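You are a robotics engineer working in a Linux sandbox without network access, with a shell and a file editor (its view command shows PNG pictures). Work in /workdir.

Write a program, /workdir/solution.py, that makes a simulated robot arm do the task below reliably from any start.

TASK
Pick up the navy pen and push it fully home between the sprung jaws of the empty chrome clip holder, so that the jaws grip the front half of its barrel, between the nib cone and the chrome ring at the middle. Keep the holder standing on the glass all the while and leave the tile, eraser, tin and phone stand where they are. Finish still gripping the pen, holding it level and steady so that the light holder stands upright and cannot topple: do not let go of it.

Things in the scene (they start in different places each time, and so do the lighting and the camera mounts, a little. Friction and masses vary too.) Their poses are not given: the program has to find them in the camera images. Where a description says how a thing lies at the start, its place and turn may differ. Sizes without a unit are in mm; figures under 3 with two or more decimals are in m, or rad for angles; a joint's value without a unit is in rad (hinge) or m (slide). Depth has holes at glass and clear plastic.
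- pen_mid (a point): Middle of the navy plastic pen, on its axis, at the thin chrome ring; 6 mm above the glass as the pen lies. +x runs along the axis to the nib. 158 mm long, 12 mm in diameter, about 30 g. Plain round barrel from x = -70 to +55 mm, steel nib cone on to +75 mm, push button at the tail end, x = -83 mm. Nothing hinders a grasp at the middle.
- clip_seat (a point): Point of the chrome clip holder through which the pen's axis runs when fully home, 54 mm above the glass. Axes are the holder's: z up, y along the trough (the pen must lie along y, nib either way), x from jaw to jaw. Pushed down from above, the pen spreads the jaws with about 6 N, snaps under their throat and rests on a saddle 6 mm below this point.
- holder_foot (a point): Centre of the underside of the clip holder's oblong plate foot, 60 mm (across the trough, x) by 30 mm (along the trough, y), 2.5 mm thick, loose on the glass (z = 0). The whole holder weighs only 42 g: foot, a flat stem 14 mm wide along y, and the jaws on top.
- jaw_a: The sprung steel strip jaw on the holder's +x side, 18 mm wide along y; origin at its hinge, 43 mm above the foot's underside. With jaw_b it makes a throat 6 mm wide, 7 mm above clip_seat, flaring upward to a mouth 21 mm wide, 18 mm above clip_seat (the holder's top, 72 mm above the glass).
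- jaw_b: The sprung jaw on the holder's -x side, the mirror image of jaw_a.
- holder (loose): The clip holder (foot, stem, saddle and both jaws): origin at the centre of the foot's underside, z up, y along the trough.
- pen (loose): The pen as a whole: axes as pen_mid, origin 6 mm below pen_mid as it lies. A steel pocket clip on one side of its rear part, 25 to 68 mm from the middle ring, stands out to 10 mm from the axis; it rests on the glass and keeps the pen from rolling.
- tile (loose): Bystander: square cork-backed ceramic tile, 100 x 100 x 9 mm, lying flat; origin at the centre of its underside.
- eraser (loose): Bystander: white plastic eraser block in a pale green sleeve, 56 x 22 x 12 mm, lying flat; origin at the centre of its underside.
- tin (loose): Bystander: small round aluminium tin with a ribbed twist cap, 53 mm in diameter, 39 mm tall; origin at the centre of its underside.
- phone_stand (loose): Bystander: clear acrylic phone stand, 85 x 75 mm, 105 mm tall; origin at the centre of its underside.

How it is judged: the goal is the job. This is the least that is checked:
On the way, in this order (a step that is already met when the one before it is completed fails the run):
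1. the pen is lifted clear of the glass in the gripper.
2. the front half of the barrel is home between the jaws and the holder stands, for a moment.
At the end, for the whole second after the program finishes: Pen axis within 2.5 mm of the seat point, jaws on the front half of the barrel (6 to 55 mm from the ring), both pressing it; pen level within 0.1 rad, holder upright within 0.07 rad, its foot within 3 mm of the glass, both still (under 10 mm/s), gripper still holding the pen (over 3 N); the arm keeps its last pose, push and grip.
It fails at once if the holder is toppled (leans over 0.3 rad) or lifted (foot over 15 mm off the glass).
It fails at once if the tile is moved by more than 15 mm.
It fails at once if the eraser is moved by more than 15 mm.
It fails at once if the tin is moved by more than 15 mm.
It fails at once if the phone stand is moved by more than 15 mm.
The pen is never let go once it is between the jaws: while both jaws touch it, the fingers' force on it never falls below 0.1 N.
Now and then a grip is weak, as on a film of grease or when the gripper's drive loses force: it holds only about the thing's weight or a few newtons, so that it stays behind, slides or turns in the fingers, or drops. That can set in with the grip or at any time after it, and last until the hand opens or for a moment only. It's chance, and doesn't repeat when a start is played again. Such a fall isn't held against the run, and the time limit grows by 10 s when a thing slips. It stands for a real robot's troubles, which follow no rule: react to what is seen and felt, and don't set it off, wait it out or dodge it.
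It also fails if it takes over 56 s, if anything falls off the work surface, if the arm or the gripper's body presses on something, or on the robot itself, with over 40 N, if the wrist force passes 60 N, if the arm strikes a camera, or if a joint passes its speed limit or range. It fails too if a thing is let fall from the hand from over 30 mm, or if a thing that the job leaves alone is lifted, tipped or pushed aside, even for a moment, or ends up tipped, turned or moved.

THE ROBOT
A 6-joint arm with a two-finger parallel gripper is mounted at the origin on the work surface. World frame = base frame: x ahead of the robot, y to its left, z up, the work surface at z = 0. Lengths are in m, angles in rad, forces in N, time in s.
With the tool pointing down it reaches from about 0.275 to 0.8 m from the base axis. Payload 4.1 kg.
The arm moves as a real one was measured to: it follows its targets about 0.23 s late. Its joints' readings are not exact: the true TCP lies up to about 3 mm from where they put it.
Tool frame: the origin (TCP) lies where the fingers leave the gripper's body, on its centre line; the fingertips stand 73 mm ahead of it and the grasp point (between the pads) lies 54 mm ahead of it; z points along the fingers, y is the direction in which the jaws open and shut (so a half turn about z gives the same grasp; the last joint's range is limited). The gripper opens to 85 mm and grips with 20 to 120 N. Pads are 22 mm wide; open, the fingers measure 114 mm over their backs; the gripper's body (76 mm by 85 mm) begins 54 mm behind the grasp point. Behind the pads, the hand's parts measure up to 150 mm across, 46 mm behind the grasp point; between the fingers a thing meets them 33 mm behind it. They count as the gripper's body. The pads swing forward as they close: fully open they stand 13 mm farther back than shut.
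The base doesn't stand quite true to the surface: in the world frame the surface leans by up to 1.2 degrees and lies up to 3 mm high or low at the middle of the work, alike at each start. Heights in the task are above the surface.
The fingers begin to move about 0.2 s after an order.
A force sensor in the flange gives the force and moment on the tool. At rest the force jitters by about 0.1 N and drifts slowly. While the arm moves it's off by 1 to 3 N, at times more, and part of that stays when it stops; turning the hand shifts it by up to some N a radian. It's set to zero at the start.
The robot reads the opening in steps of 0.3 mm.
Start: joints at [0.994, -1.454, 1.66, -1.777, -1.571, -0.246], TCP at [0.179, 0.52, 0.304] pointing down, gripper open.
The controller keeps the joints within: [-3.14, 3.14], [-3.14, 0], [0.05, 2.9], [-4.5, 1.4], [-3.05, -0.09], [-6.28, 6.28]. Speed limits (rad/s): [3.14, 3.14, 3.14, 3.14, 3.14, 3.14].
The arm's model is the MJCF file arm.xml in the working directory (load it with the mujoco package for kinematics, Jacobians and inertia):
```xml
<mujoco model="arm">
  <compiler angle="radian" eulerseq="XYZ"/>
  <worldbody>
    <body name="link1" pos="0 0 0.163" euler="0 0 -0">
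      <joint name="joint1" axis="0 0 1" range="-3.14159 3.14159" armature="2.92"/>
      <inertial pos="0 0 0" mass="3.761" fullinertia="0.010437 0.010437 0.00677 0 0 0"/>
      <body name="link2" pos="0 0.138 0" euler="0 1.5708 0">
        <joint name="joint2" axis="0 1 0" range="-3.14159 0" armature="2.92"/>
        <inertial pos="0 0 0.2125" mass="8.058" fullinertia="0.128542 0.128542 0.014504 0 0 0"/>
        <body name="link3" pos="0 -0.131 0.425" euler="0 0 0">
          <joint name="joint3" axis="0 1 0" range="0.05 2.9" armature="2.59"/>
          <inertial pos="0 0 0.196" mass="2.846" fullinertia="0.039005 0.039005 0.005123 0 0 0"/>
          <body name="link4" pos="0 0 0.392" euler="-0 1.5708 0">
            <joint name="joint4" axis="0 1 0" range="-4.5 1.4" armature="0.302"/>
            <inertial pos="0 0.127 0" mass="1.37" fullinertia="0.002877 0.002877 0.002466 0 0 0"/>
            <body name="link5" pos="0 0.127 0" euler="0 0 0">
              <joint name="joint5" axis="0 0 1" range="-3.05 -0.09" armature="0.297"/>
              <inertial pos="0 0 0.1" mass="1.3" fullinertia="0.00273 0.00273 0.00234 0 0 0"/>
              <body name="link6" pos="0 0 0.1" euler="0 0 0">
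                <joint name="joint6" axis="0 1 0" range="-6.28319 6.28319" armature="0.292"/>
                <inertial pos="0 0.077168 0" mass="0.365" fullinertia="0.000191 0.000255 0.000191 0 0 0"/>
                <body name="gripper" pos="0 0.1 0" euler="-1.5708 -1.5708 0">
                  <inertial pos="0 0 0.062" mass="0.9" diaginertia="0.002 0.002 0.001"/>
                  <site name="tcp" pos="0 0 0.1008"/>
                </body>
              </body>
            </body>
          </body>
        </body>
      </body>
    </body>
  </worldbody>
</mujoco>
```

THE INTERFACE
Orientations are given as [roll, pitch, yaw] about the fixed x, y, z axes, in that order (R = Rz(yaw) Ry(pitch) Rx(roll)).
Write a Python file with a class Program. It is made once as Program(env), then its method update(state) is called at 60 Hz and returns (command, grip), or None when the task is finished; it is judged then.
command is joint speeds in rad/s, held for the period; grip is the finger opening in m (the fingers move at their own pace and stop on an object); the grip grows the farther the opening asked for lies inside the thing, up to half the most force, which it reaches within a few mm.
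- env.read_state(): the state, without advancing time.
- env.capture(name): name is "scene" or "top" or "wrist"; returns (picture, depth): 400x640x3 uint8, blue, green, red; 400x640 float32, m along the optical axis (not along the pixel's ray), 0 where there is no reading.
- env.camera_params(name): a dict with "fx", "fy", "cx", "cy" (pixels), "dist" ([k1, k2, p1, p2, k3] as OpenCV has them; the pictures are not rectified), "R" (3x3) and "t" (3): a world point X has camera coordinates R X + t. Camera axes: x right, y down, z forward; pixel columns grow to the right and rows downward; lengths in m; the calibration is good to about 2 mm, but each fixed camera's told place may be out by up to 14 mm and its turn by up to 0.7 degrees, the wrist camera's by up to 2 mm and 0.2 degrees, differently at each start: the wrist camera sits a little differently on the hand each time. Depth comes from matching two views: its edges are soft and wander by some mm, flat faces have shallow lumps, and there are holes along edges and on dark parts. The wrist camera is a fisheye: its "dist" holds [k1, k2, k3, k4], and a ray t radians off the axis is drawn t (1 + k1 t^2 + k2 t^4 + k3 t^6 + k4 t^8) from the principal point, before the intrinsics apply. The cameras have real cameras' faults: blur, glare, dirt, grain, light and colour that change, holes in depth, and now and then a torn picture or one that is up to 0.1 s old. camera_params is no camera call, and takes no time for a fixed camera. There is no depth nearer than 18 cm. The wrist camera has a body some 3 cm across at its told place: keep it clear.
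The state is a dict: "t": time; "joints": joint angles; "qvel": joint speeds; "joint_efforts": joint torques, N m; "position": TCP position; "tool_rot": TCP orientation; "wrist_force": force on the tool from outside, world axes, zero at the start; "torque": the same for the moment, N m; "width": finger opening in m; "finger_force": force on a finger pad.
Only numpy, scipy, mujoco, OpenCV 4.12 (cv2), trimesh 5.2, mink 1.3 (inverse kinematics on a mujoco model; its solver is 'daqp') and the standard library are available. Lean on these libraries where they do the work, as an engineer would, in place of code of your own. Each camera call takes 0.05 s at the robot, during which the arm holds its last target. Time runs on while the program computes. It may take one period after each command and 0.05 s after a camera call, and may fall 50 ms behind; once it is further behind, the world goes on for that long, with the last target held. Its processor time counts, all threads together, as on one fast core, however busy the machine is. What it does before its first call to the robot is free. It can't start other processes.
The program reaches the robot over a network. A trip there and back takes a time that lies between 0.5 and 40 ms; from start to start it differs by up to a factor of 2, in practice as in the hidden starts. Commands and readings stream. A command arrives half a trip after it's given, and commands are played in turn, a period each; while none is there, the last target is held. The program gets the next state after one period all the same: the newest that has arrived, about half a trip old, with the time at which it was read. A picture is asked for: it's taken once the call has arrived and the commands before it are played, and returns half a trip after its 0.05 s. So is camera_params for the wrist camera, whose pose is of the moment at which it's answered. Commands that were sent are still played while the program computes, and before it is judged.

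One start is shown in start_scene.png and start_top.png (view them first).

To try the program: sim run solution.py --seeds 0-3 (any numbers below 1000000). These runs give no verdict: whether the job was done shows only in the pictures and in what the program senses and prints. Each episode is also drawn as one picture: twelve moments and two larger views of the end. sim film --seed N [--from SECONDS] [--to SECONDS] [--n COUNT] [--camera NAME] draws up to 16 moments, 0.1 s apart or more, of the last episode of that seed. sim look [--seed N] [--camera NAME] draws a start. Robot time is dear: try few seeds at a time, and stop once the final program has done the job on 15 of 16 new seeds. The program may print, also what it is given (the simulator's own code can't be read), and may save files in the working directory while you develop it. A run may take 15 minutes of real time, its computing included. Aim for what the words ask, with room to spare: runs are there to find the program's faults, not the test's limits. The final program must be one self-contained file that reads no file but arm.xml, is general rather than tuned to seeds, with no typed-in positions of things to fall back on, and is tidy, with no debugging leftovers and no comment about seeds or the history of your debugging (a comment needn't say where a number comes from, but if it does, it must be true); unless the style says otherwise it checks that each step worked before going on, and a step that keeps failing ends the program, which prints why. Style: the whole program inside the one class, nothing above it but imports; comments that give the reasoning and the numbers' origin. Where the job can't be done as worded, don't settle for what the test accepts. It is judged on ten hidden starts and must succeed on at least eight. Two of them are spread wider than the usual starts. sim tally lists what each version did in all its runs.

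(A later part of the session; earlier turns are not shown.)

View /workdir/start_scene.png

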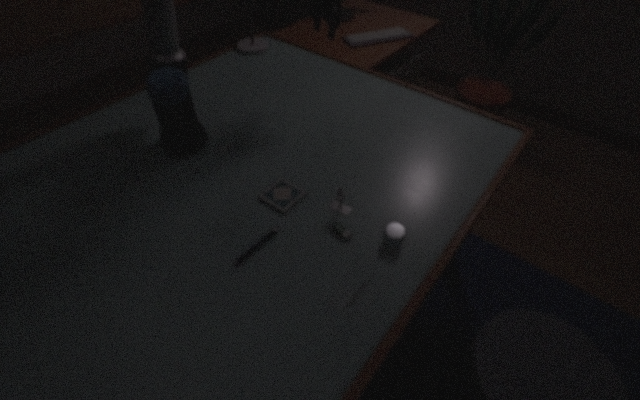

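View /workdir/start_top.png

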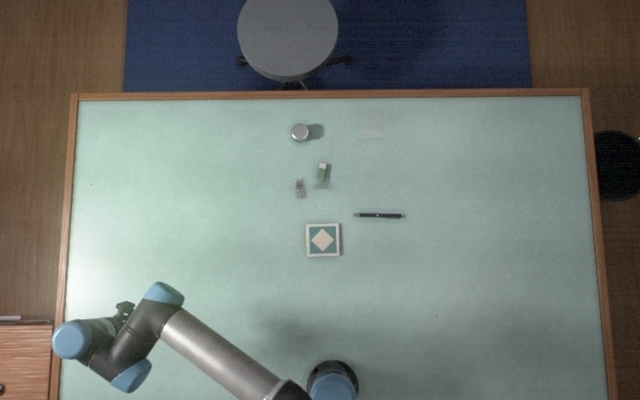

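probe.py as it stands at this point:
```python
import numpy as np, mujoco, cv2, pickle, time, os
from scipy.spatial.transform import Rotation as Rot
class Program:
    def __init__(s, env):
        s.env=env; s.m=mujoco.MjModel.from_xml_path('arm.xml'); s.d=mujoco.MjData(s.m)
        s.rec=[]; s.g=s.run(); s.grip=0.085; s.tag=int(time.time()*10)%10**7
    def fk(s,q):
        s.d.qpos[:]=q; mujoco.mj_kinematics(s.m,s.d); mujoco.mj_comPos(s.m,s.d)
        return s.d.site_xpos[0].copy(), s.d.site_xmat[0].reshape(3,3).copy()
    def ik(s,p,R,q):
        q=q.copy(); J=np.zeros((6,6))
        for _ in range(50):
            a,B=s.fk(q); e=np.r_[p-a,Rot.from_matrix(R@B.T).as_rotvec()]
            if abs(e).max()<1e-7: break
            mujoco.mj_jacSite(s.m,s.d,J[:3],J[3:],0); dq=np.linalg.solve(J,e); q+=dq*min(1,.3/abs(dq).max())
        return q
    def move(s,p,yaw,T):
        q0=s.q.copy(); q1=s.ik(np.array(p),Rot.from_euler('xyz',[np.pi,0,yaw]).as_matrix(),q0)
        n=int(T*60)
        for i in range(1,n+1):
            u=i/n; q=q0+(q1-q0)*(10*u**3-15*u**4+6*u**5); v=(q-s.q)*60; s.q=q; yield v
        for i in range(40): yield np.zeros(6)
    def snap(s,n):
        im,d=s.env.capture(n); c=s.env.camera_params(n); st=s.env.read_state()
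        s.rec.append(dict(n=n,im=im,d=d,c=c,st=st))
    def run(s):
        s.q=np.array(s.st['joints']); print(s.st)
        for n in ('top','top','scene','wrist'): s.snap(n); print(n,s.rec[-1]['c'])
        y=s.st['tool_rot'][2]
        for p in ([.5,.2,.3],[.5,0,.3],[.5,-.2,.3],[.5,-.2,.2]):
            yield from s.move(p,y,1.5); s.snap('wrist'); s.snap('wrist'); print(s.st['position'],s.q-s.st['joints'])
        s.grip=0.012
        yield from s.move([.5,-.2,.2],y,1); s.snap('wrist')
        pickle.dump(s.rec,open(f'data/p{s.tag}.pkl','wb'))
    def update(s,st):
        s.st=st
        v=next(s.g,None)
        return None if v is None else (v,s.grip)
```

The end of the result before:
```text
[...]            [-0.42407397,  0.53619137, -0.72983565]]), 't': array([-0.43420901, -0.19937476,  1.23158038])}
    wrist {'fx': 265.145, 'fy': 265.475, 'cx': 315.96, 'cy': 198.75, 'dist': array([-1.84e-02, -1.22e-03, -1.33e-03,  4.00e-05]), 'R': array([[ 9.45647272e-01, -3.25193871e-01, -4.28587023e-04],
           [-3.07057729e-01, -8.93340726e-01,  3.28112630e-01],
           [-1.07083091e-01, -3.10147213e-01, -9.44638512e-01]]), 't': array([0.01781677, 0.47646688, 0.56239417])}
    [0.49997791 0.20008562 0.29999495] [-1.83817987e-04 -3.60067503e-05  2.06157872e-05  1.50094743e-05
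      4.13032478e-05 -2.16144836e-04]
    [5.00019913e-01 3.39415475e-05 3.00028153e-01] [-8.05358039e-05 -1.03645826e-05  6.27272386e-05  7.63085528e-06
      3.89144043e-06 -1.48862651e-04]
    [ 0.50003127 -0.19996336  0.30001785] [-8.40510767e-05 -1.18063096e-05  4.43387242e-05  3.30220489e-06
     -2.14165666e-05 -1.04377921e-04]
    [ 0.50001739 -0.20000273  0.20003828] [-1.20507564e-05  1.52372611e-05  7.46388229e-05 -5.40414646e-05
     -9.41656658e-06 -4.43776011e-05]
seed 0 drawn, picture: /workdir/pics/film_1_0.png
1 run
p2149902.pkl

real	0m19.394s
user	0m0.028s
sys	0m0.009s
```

```bash
cd /workdir; cat > v.py <<'E'
import pickle,cv2,numpy as np,glob
from scipy.spatial.transform import Rotation as Rot
r=pickle.load(open(glob.glob('data/p*')[0],'rb'))
rows=[]
for i in (0,4,8,10,12):
    x=r[i]; c=x['c']; st=x['st']
    d=x['d']; m=np.median(d[d>0])
    dv=cv2.applyColorMap(np.clip((d-m)/(.4)*255+128,0,255).astype('u1'),cv2.COLORMAP_JET); dv[d==0]=0
    rows.append(np.hstack([x['im'],dv]))
    R=Rot.from_euler('xyz',st['tool_rot']).as_matrix()
    print(R.T@(-c['R'].T@c['t']-st['position']),(R.T@c['R'].T).round(4))
cv2.imwrite('m.png',np.vstack(rows))
E
python v.py
```

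View /workdir/m.png

View /workdir/pics/film_1_0.png

```text
[-0.47704764  0.27409295 -1.32209476] [[-0.9498 -0.3045  0.0723]
 [ 0.3124 -0.9364  0.1597]
 [ 0.0191  0.1743  0.9845]]
[ 0.08464672 -0.01737296 -0.07103176] [[-4.000e-04 -9.447e-01 -3.281e-01]
 [ 1.000e+00 -3.000e-04 -6.000e-04]
 [ 4.000e-04 -3.281e-01  9.447e-01]]
[ 0.08464251 -0.0173708  -0.07101636] [[-4.000e-04 -9.446e-01 -3.281e-01]
 [ 1.000e+00 -3.000e-04 -5.000e-04]
 [ 4.000e-04 -3.281e-01  9.446e-01]]
[ 0.08463594 -0.01738177 -0.07100665] [[-4.000e-04 -9.446e-01 -3.281e-01]
 [ 1.000e+00 -2.000e-04 -6.000e-04]
 [ 5.000e-04 -3.281e-01  9.446e-01]]
[ 0.08464104 -0.01738032 -0.07103072] [[-4.000e-04 -9.446e-01 -3.281e-01]
 [ 1.000e+00 -2.000e-04 -5.000e-04]
 [ 4.000e-04 -3.281e-01  9.446e-01]]
```

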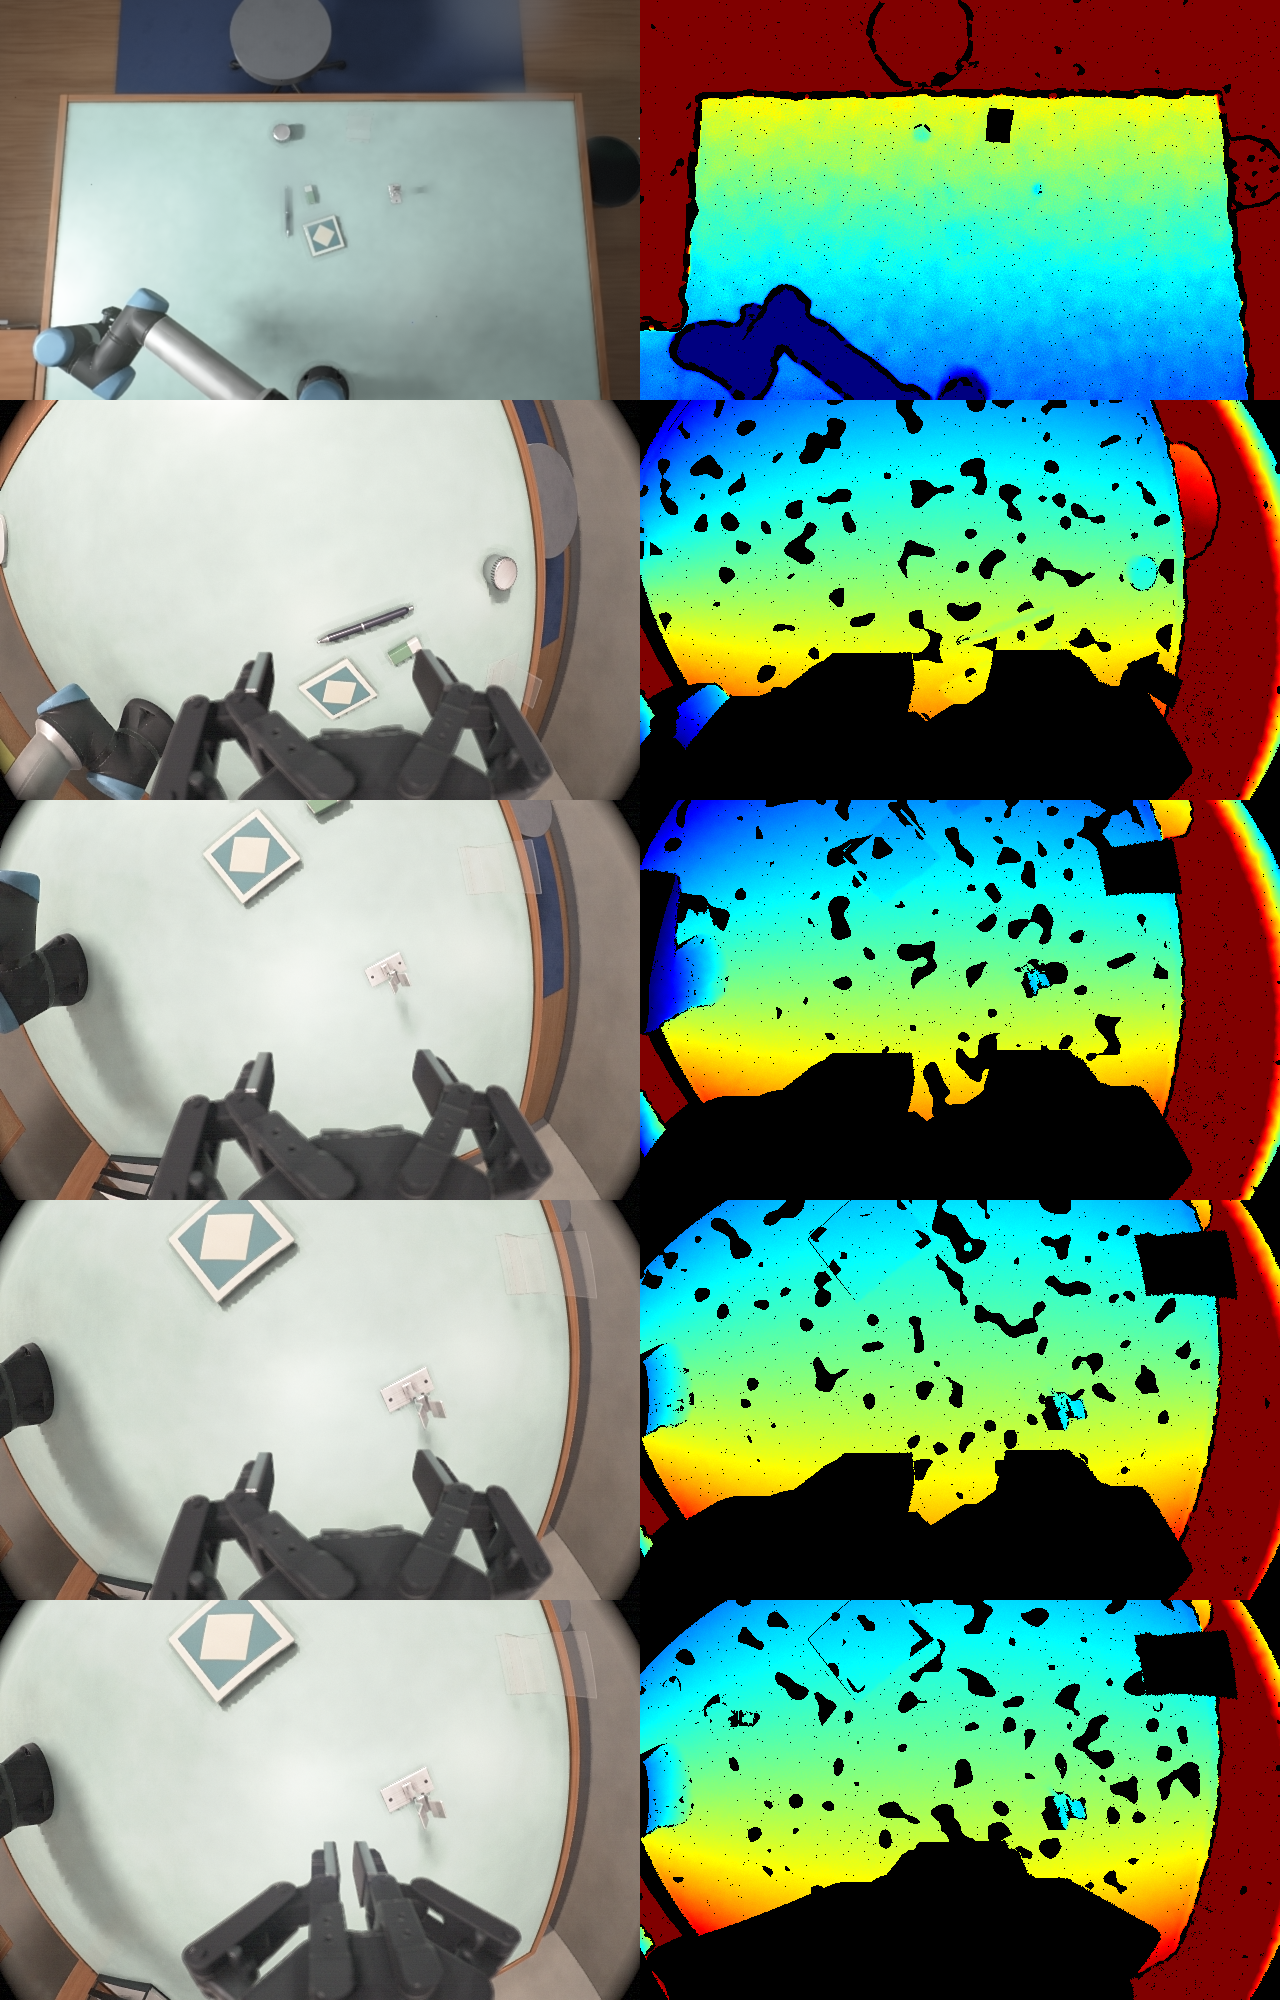

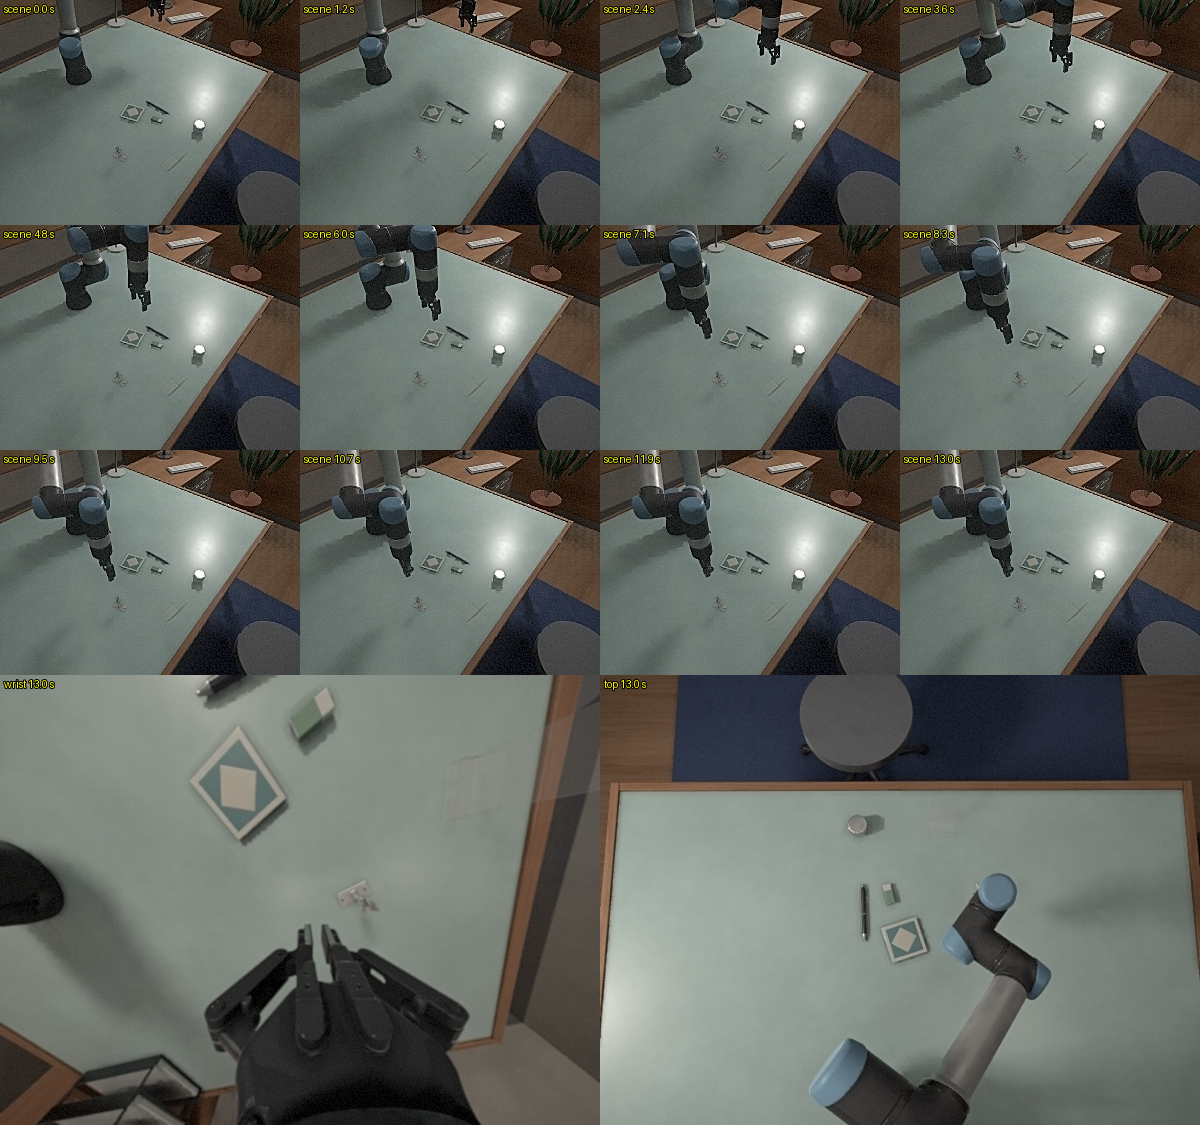

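```bash
cd /workdir; cat > v.py <<'E'
import pickle,cv2,numpy as np,glob
r=pickle.load(open(glob.glob('data/p*')[0],'rb'))
z=lambda im,x,y,w=60,k=5: cv2.resize(im[y-w:y+w,x-w:x+w],None,fx=k,fy=k,interpolation=cv2.INTER_CUBIC)
cv2.imwrite('m.png',np.vstack([np.hstack([z(r[4]['im'],365,225),z(r[10]['im'],412,195)]),np.hstack([z(r[0]['im'],340,200,75,4),z(r[12]['im'],345,260)])]))
E
python v.py
```

View /workdir/m.png

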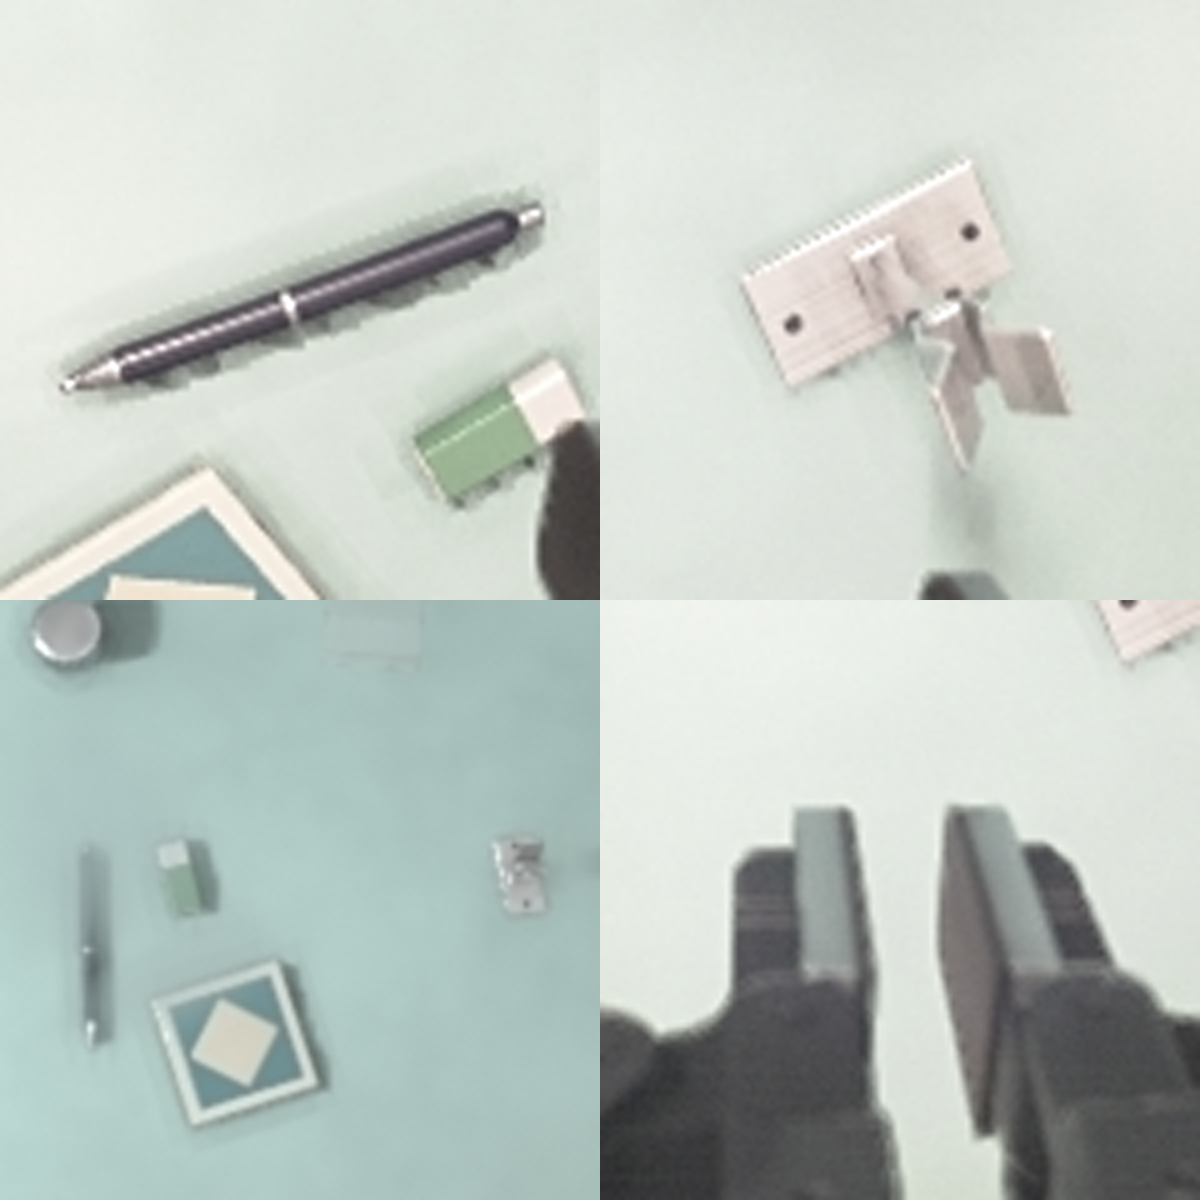

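```bash
cd /workdir; python - <<'E'
s=open('probe.py').read()
a=s.index("    def run(s):"); b=s.index("    def update")
s=s[:a]+'''    def run(s):
        s.q=np.array(s.st['joints'])
        s.snap('top')
        for p,T in (([.5,.15,.30],1.5),([.5,-.15,.30],1.1)):
            yield from s.move(p,0,T); s.snap('wrist'); s.snap('wrist')
        pickle.dump(s.rec,open(f'data/s{s.tag}.pkl','wb')); print(s.tag)
'''+s[b:]
open('probe.py','w').write(s)
E
time sim run probe.py --seeds 1-10 | grep -v peaks
cat > v.py <<'E'
import pickle,cv2,numpy as np,glob
rows=[]
for f in sorted(glob.glob('data/s*')):
    r=pickle.load(open(f,'rb')); rows.append(np.hstack([r[i]['im'] for i in (0,1,3)]))
cv2.imwrite('m.png',np.vstack(rows[:5]));cv2.imwrite('m2.png',np.vstack(rows[5:]))
E
python v.py
```

View /workdir/m.png

View /workdir/m2.png

```text
seed 1: ran (5.69 s)
  printed:
    2150808
seed 2: ran (5.78 s)
  printed:
    2150807
seed 3: ran (5.82 s)
  printed:
    2150806
seed 4: ran (5.77 s)
  printed:
    2150808
seed 5: ran (5.82 s)
  printed:
    2150884
seed 6: ran (5.69 s)
  printed:
    2150886
seed 7: ran (5.77 s)
  printed:
    2150886
seed 8: ran (5.84 s)
  printed:
    2150890
seed 9: ran (5.72 s)
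  printed:
    2150958
seed 10: ran (5.76 s)
  printed:
    2150971
seed 1 drawn, picture: /workdir/pics/film_11_1.png
seed 2 drawn, picture: /workdir/pics/film_11_2.png
seed 3 drawn, picture: /workdir/pics/film_11_3.png
seed 4 drawn, picture: /workdir/pics/film_11_4.png
seed 5 drawn, picture: /workdir/pics/film_11_5.png
seed 6 drawn, picture: /workdir/pics/film_11_6.png
seed 7 drawn, picture: /workdir/pics/film_11_7.png
seed 8 drawn, picture: /workdir/pics/film_11_8.png
seed 9 drawn, picture: /workdir/pics/film_11_9.png
seed 10 drawn, picture: /workdir/pics/film_11_10.png
10 run

real	0m29.941s
user	0m0.037s
sys	0m0.008s
```

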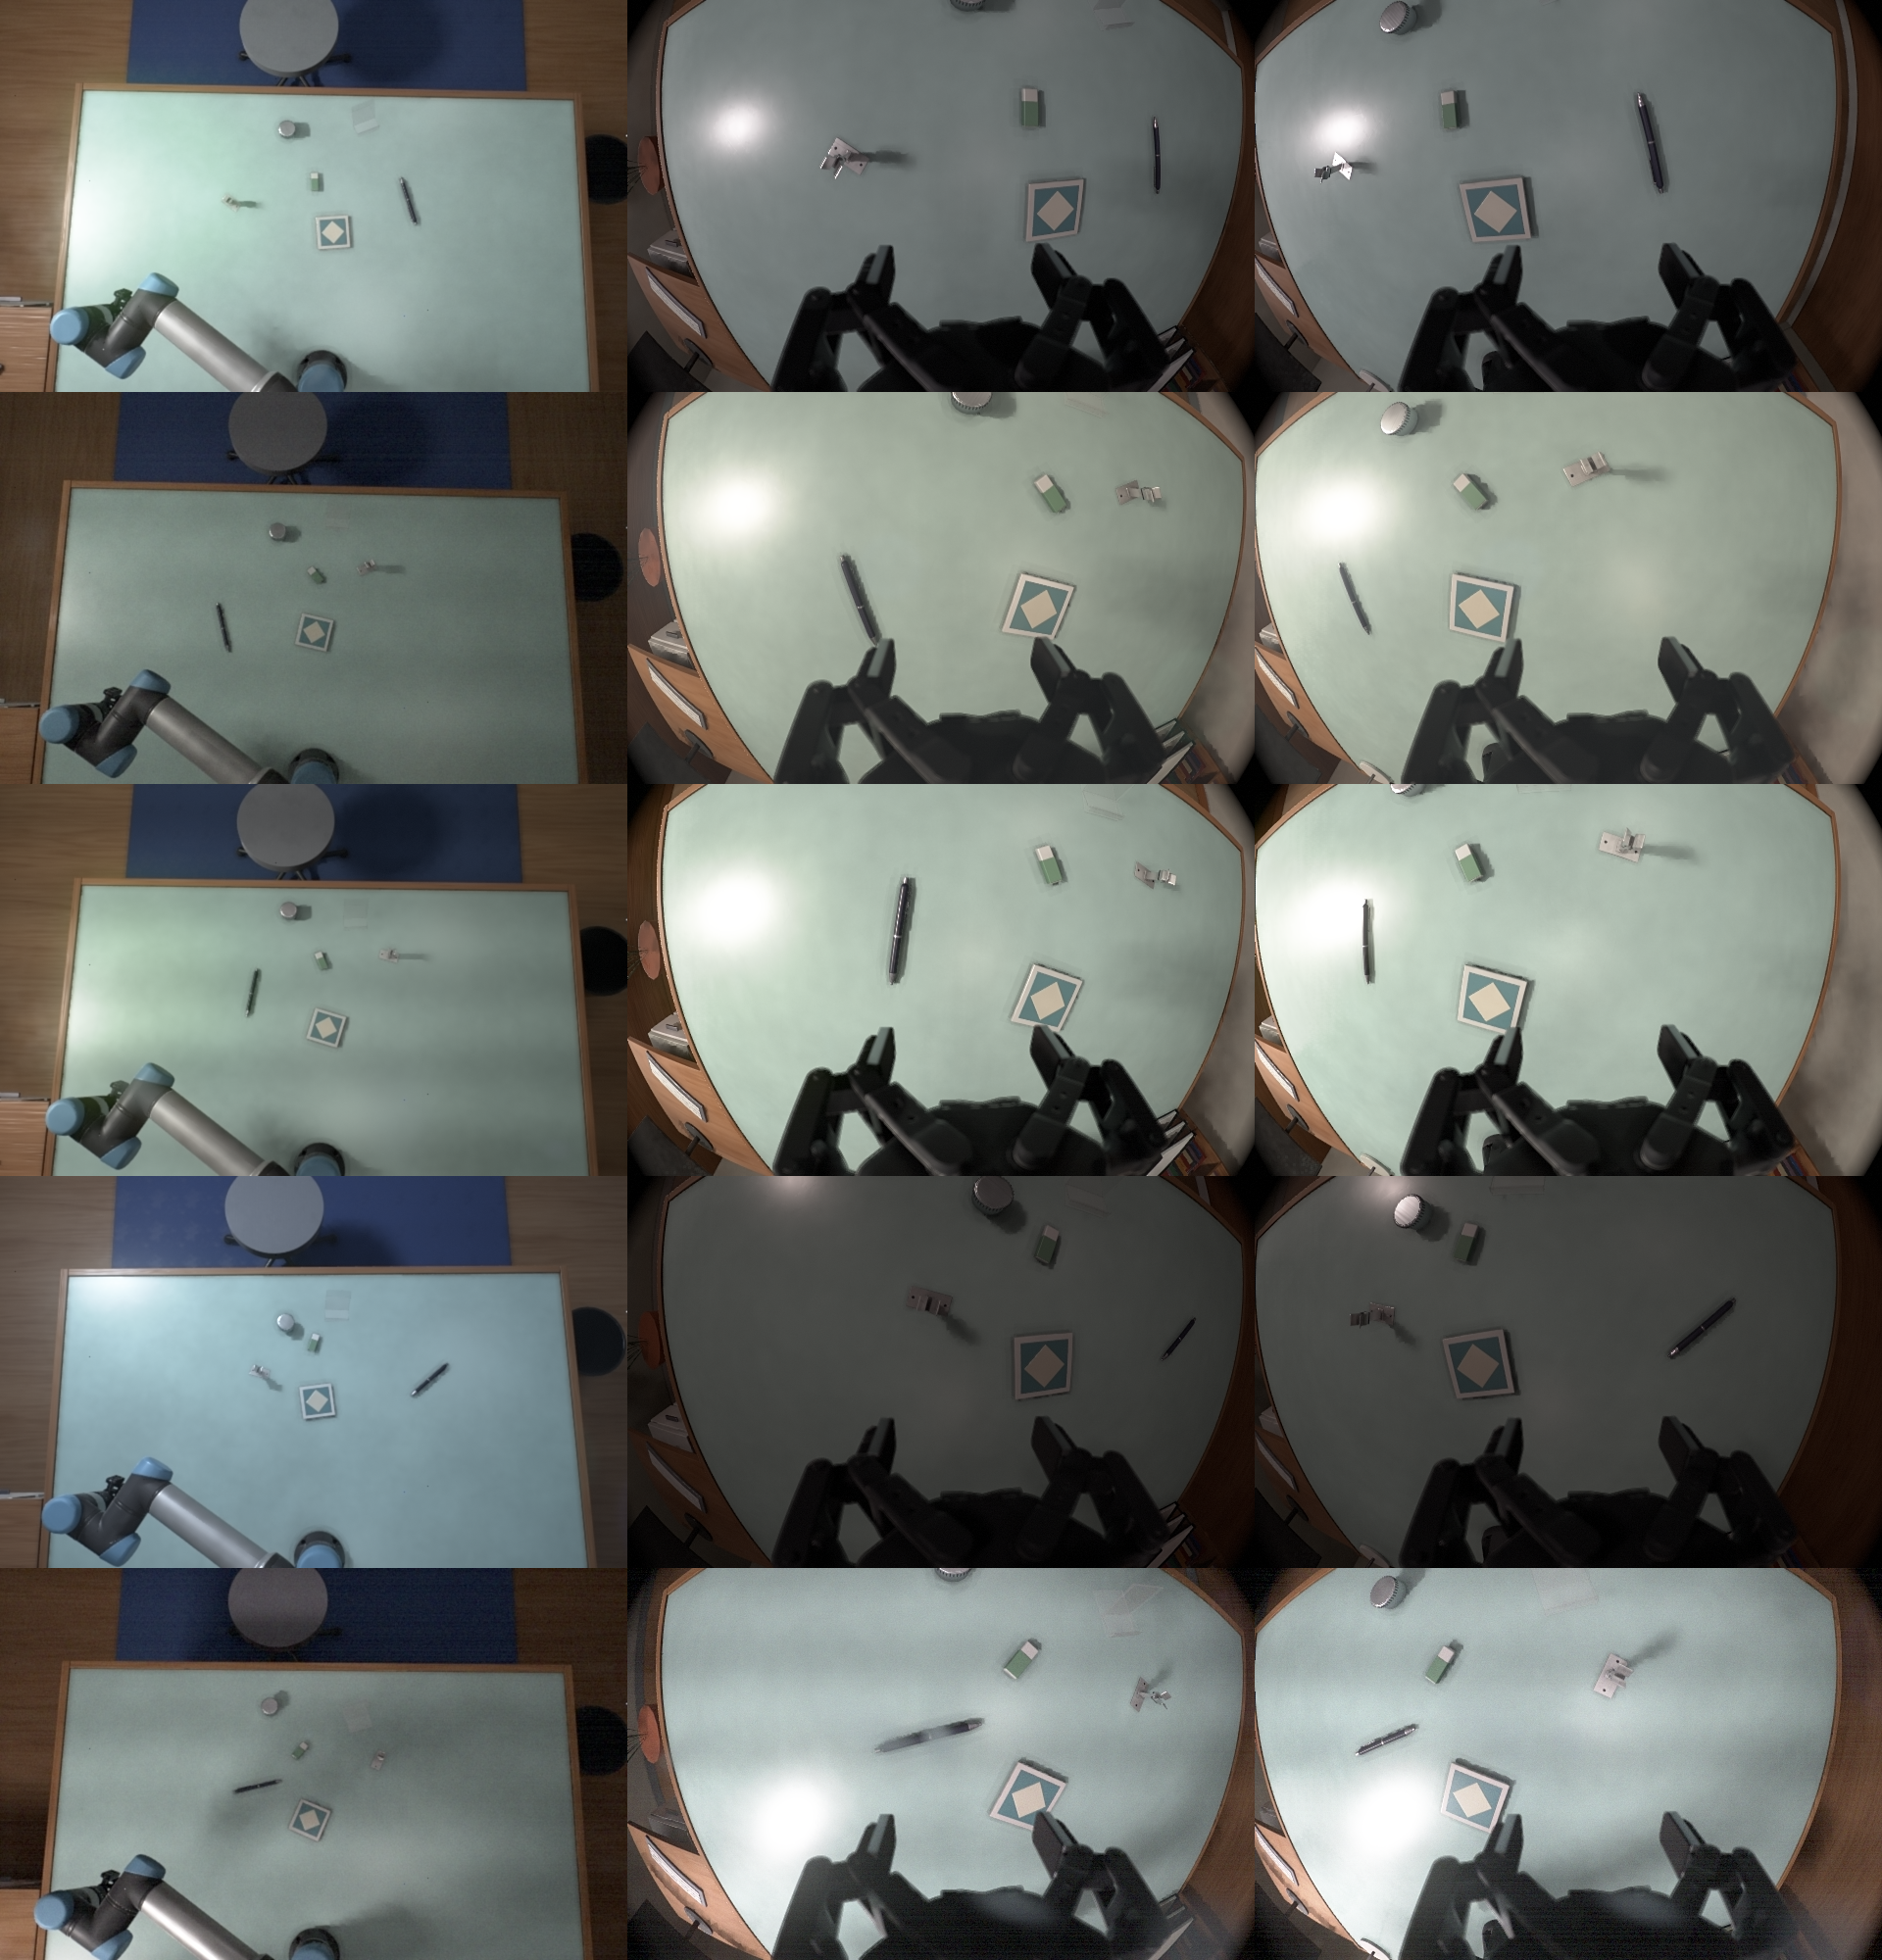

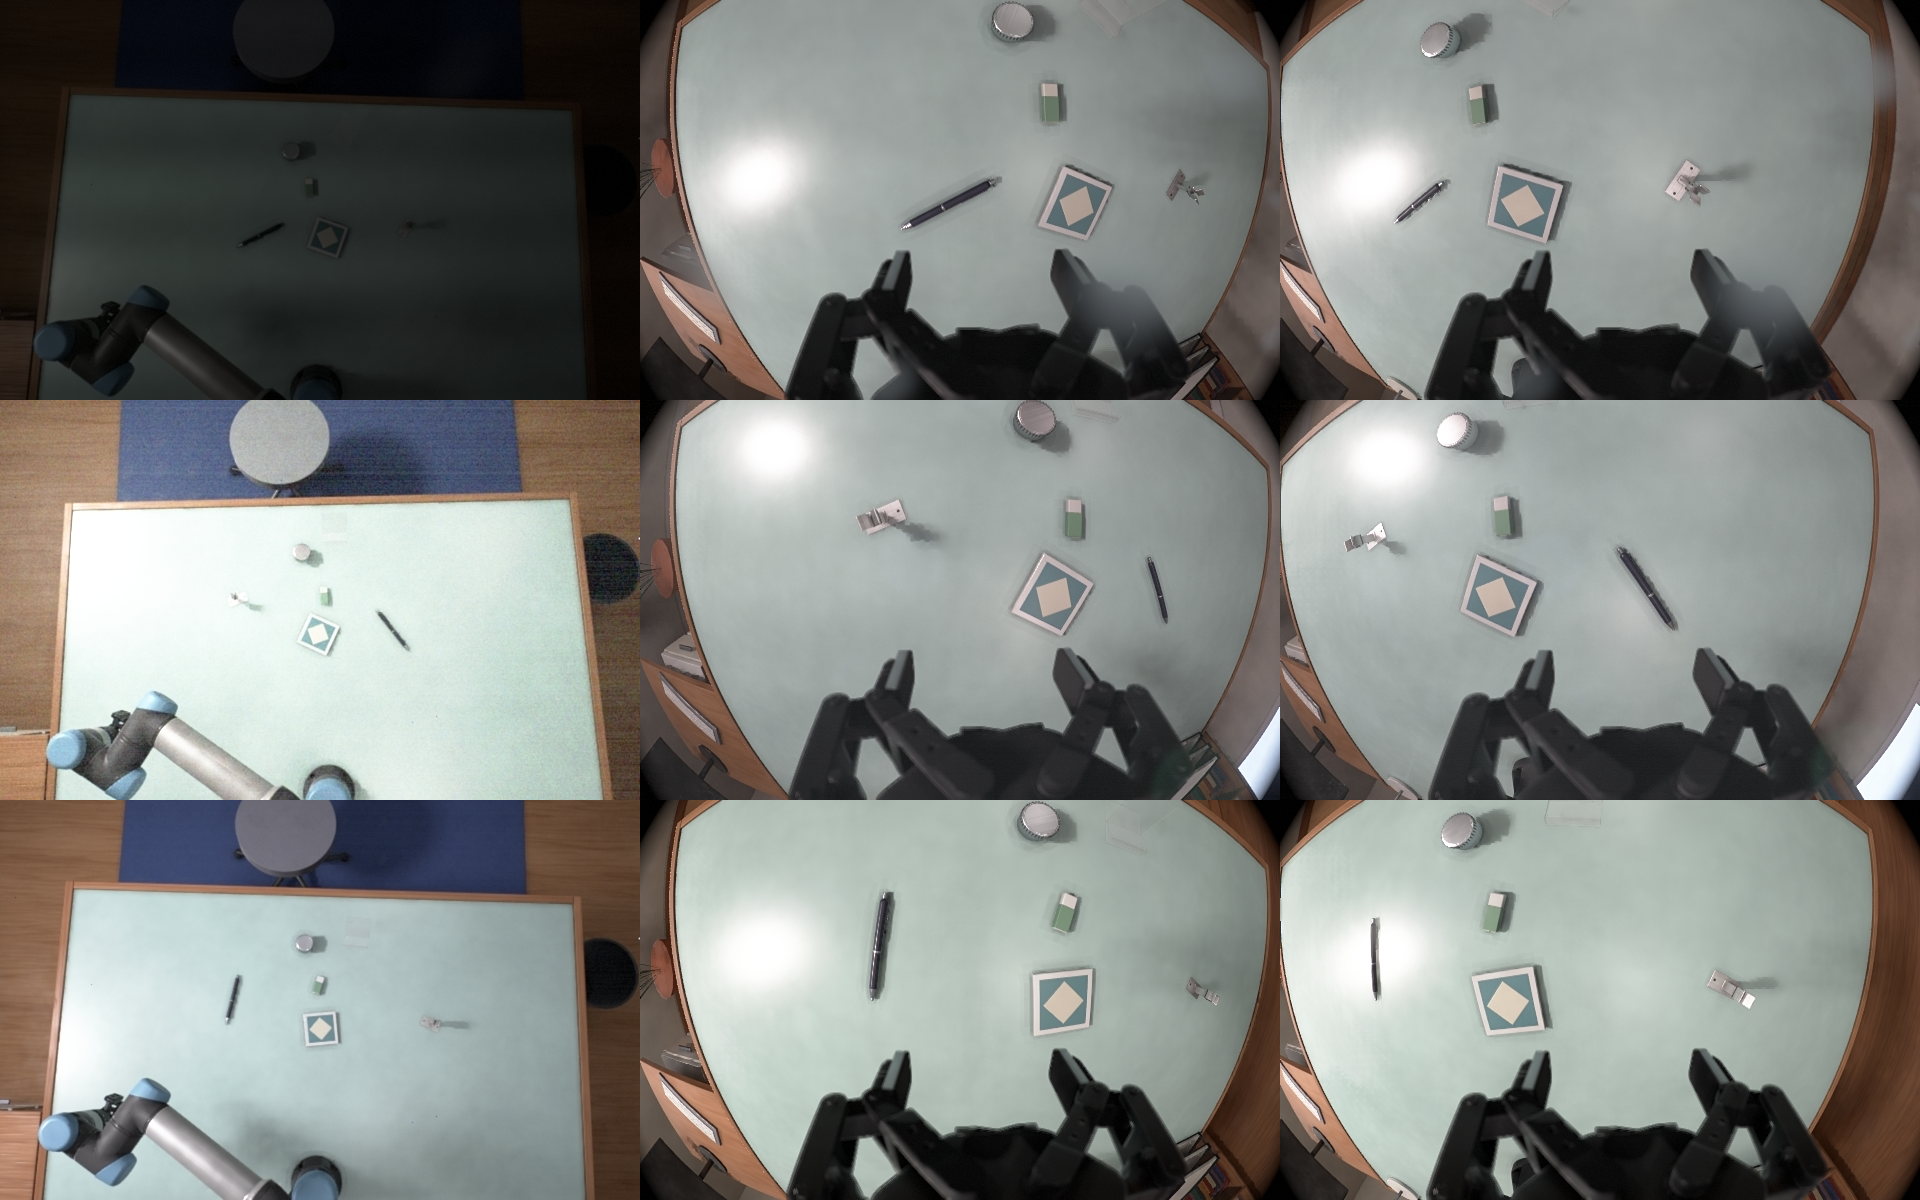

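```bash
cd /workdir; cat > lib.py <<'E'
import pickle,cv2,numpy as np,glob
from scipy.spatial.transform import Rotation as Rot
def K(c): return np.array([[c['fx'],0,c['cx']],[0,c['fy'],c['cy']],[0,0,1.]])
def proj(c,X):
    P=X@c['R'].T+c['t']; r=np.hypot(P[...,0],P[...,1])+1e-12; t=np.arctan2(r,P[...,2]); k=c['dist']; t2=t*t
    s=t*(1+t2*(k[0]+t2*(k[1]+t2*(k[2]+t2*k[3]))))/r
    return np.stack([c['fx']*s*P[...,0]+c['cx'],c['fy']*s*P[...,1]+c['cy']],-1)
def cloud(x,step=4):
    c=x['c']; v,u=np.mgrid[0:400:step,0:640:step]; d=x['d'][v,u]; ok=(d>0)&(np.hypot(u-c['cx'],v-c['cy'])<230)
    n=cv2.fisheye.undistortPoints(np.c_[u[ok],v[ok]].astype('f8')[:,None],K(c),c['dist'])[:,0]
    return (np.c_[n,np.ones(len(n))]*d[ok][:,None]-c['t'])@c['R']
def plane(P):
    P=P[abs(P[:,2])<.03]; A=np.c_[P[:,0]-.5,P[:,1],np.ones(len(P))]; w=np.ones(len(P),bool)
    for tol in (.01,.005,.003,.003):
        p=np.linalg.lstsq(A[w],P[w,2],rcond=None)[0]; e=A@p-P[:,2]; w=abs(e)<tol
    return p,e[w].std()
E
cat > v.py <<'E'
from lib import *
rows=[]
for f in sorted(glob.glob('data/s*')):
    r=pickle.load(open(f,'rb')); row=[]
    for i in (1,3):
        p,s=plane(cloud(r[i])); print((p*1000).round(1),round(s*1000,2),end='   ')
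        X,Y=np.meshgrid(np.arange(.85,.3,-.002),np.arange(.45,-.45,-.002),indexing='ij')
        uv=proj(r[i]['c'],np.stack([X,Y,p[0]*(X-.5)+p[1]*Y+p[2]],-1)).astype('f4')
        o=cv2.remap(r[i]['im'],uv,None,cv2.INTER_LINEAR)
        L=np.log(cv2.GaussianBlur(o.astype('f4'),(0,0),.8)+8); B=np.log(cv2.medianBlur(o,51).astype('f4')+8); D=L-B
        ch=D[...,2]-D[...,1]
        row+= [o,cv2.cvtColor(np.clip(128+ch*800,0,255).astype('u1'),cv2.COLOR_GRAY2BGR)]
    print(); rows.append(np.hstack(row))
cv2.imwrite('m.png',np.vstack(rows[:7]))
E
python v.py
```

View /workdir/m.png

```text
[ 2.2 23.2  0.9] 0.9   [ 3.1 22.1  1.9] 0.91   
[ 3.5 20.   2.3] 0.91   [ 4.5 19.1  2.4] 0.91   
[ 2.2 22.5 -2.1] 0.91   [ 3.2 21.6 -1.3] 0.92   
[ 3.9 21.3  1.9] 0.91   [ 4.4 20.4  2.5] 0.91   
[ 2.1 22.8  4.7] 0.89   [ 3.2 21.9  5.7] 0.91   
[ 3.  19.7  1.1] 0.9   [ 3.8 18.8  1.2] 0.93   
[ 5.5 21.3  2.6] 0.9   [ 6.5 20.2  3. ] 0.9   
[ 3.4 23.5  5. ] 0.91   [ 4.2 22.6  6.2] 0.92
```

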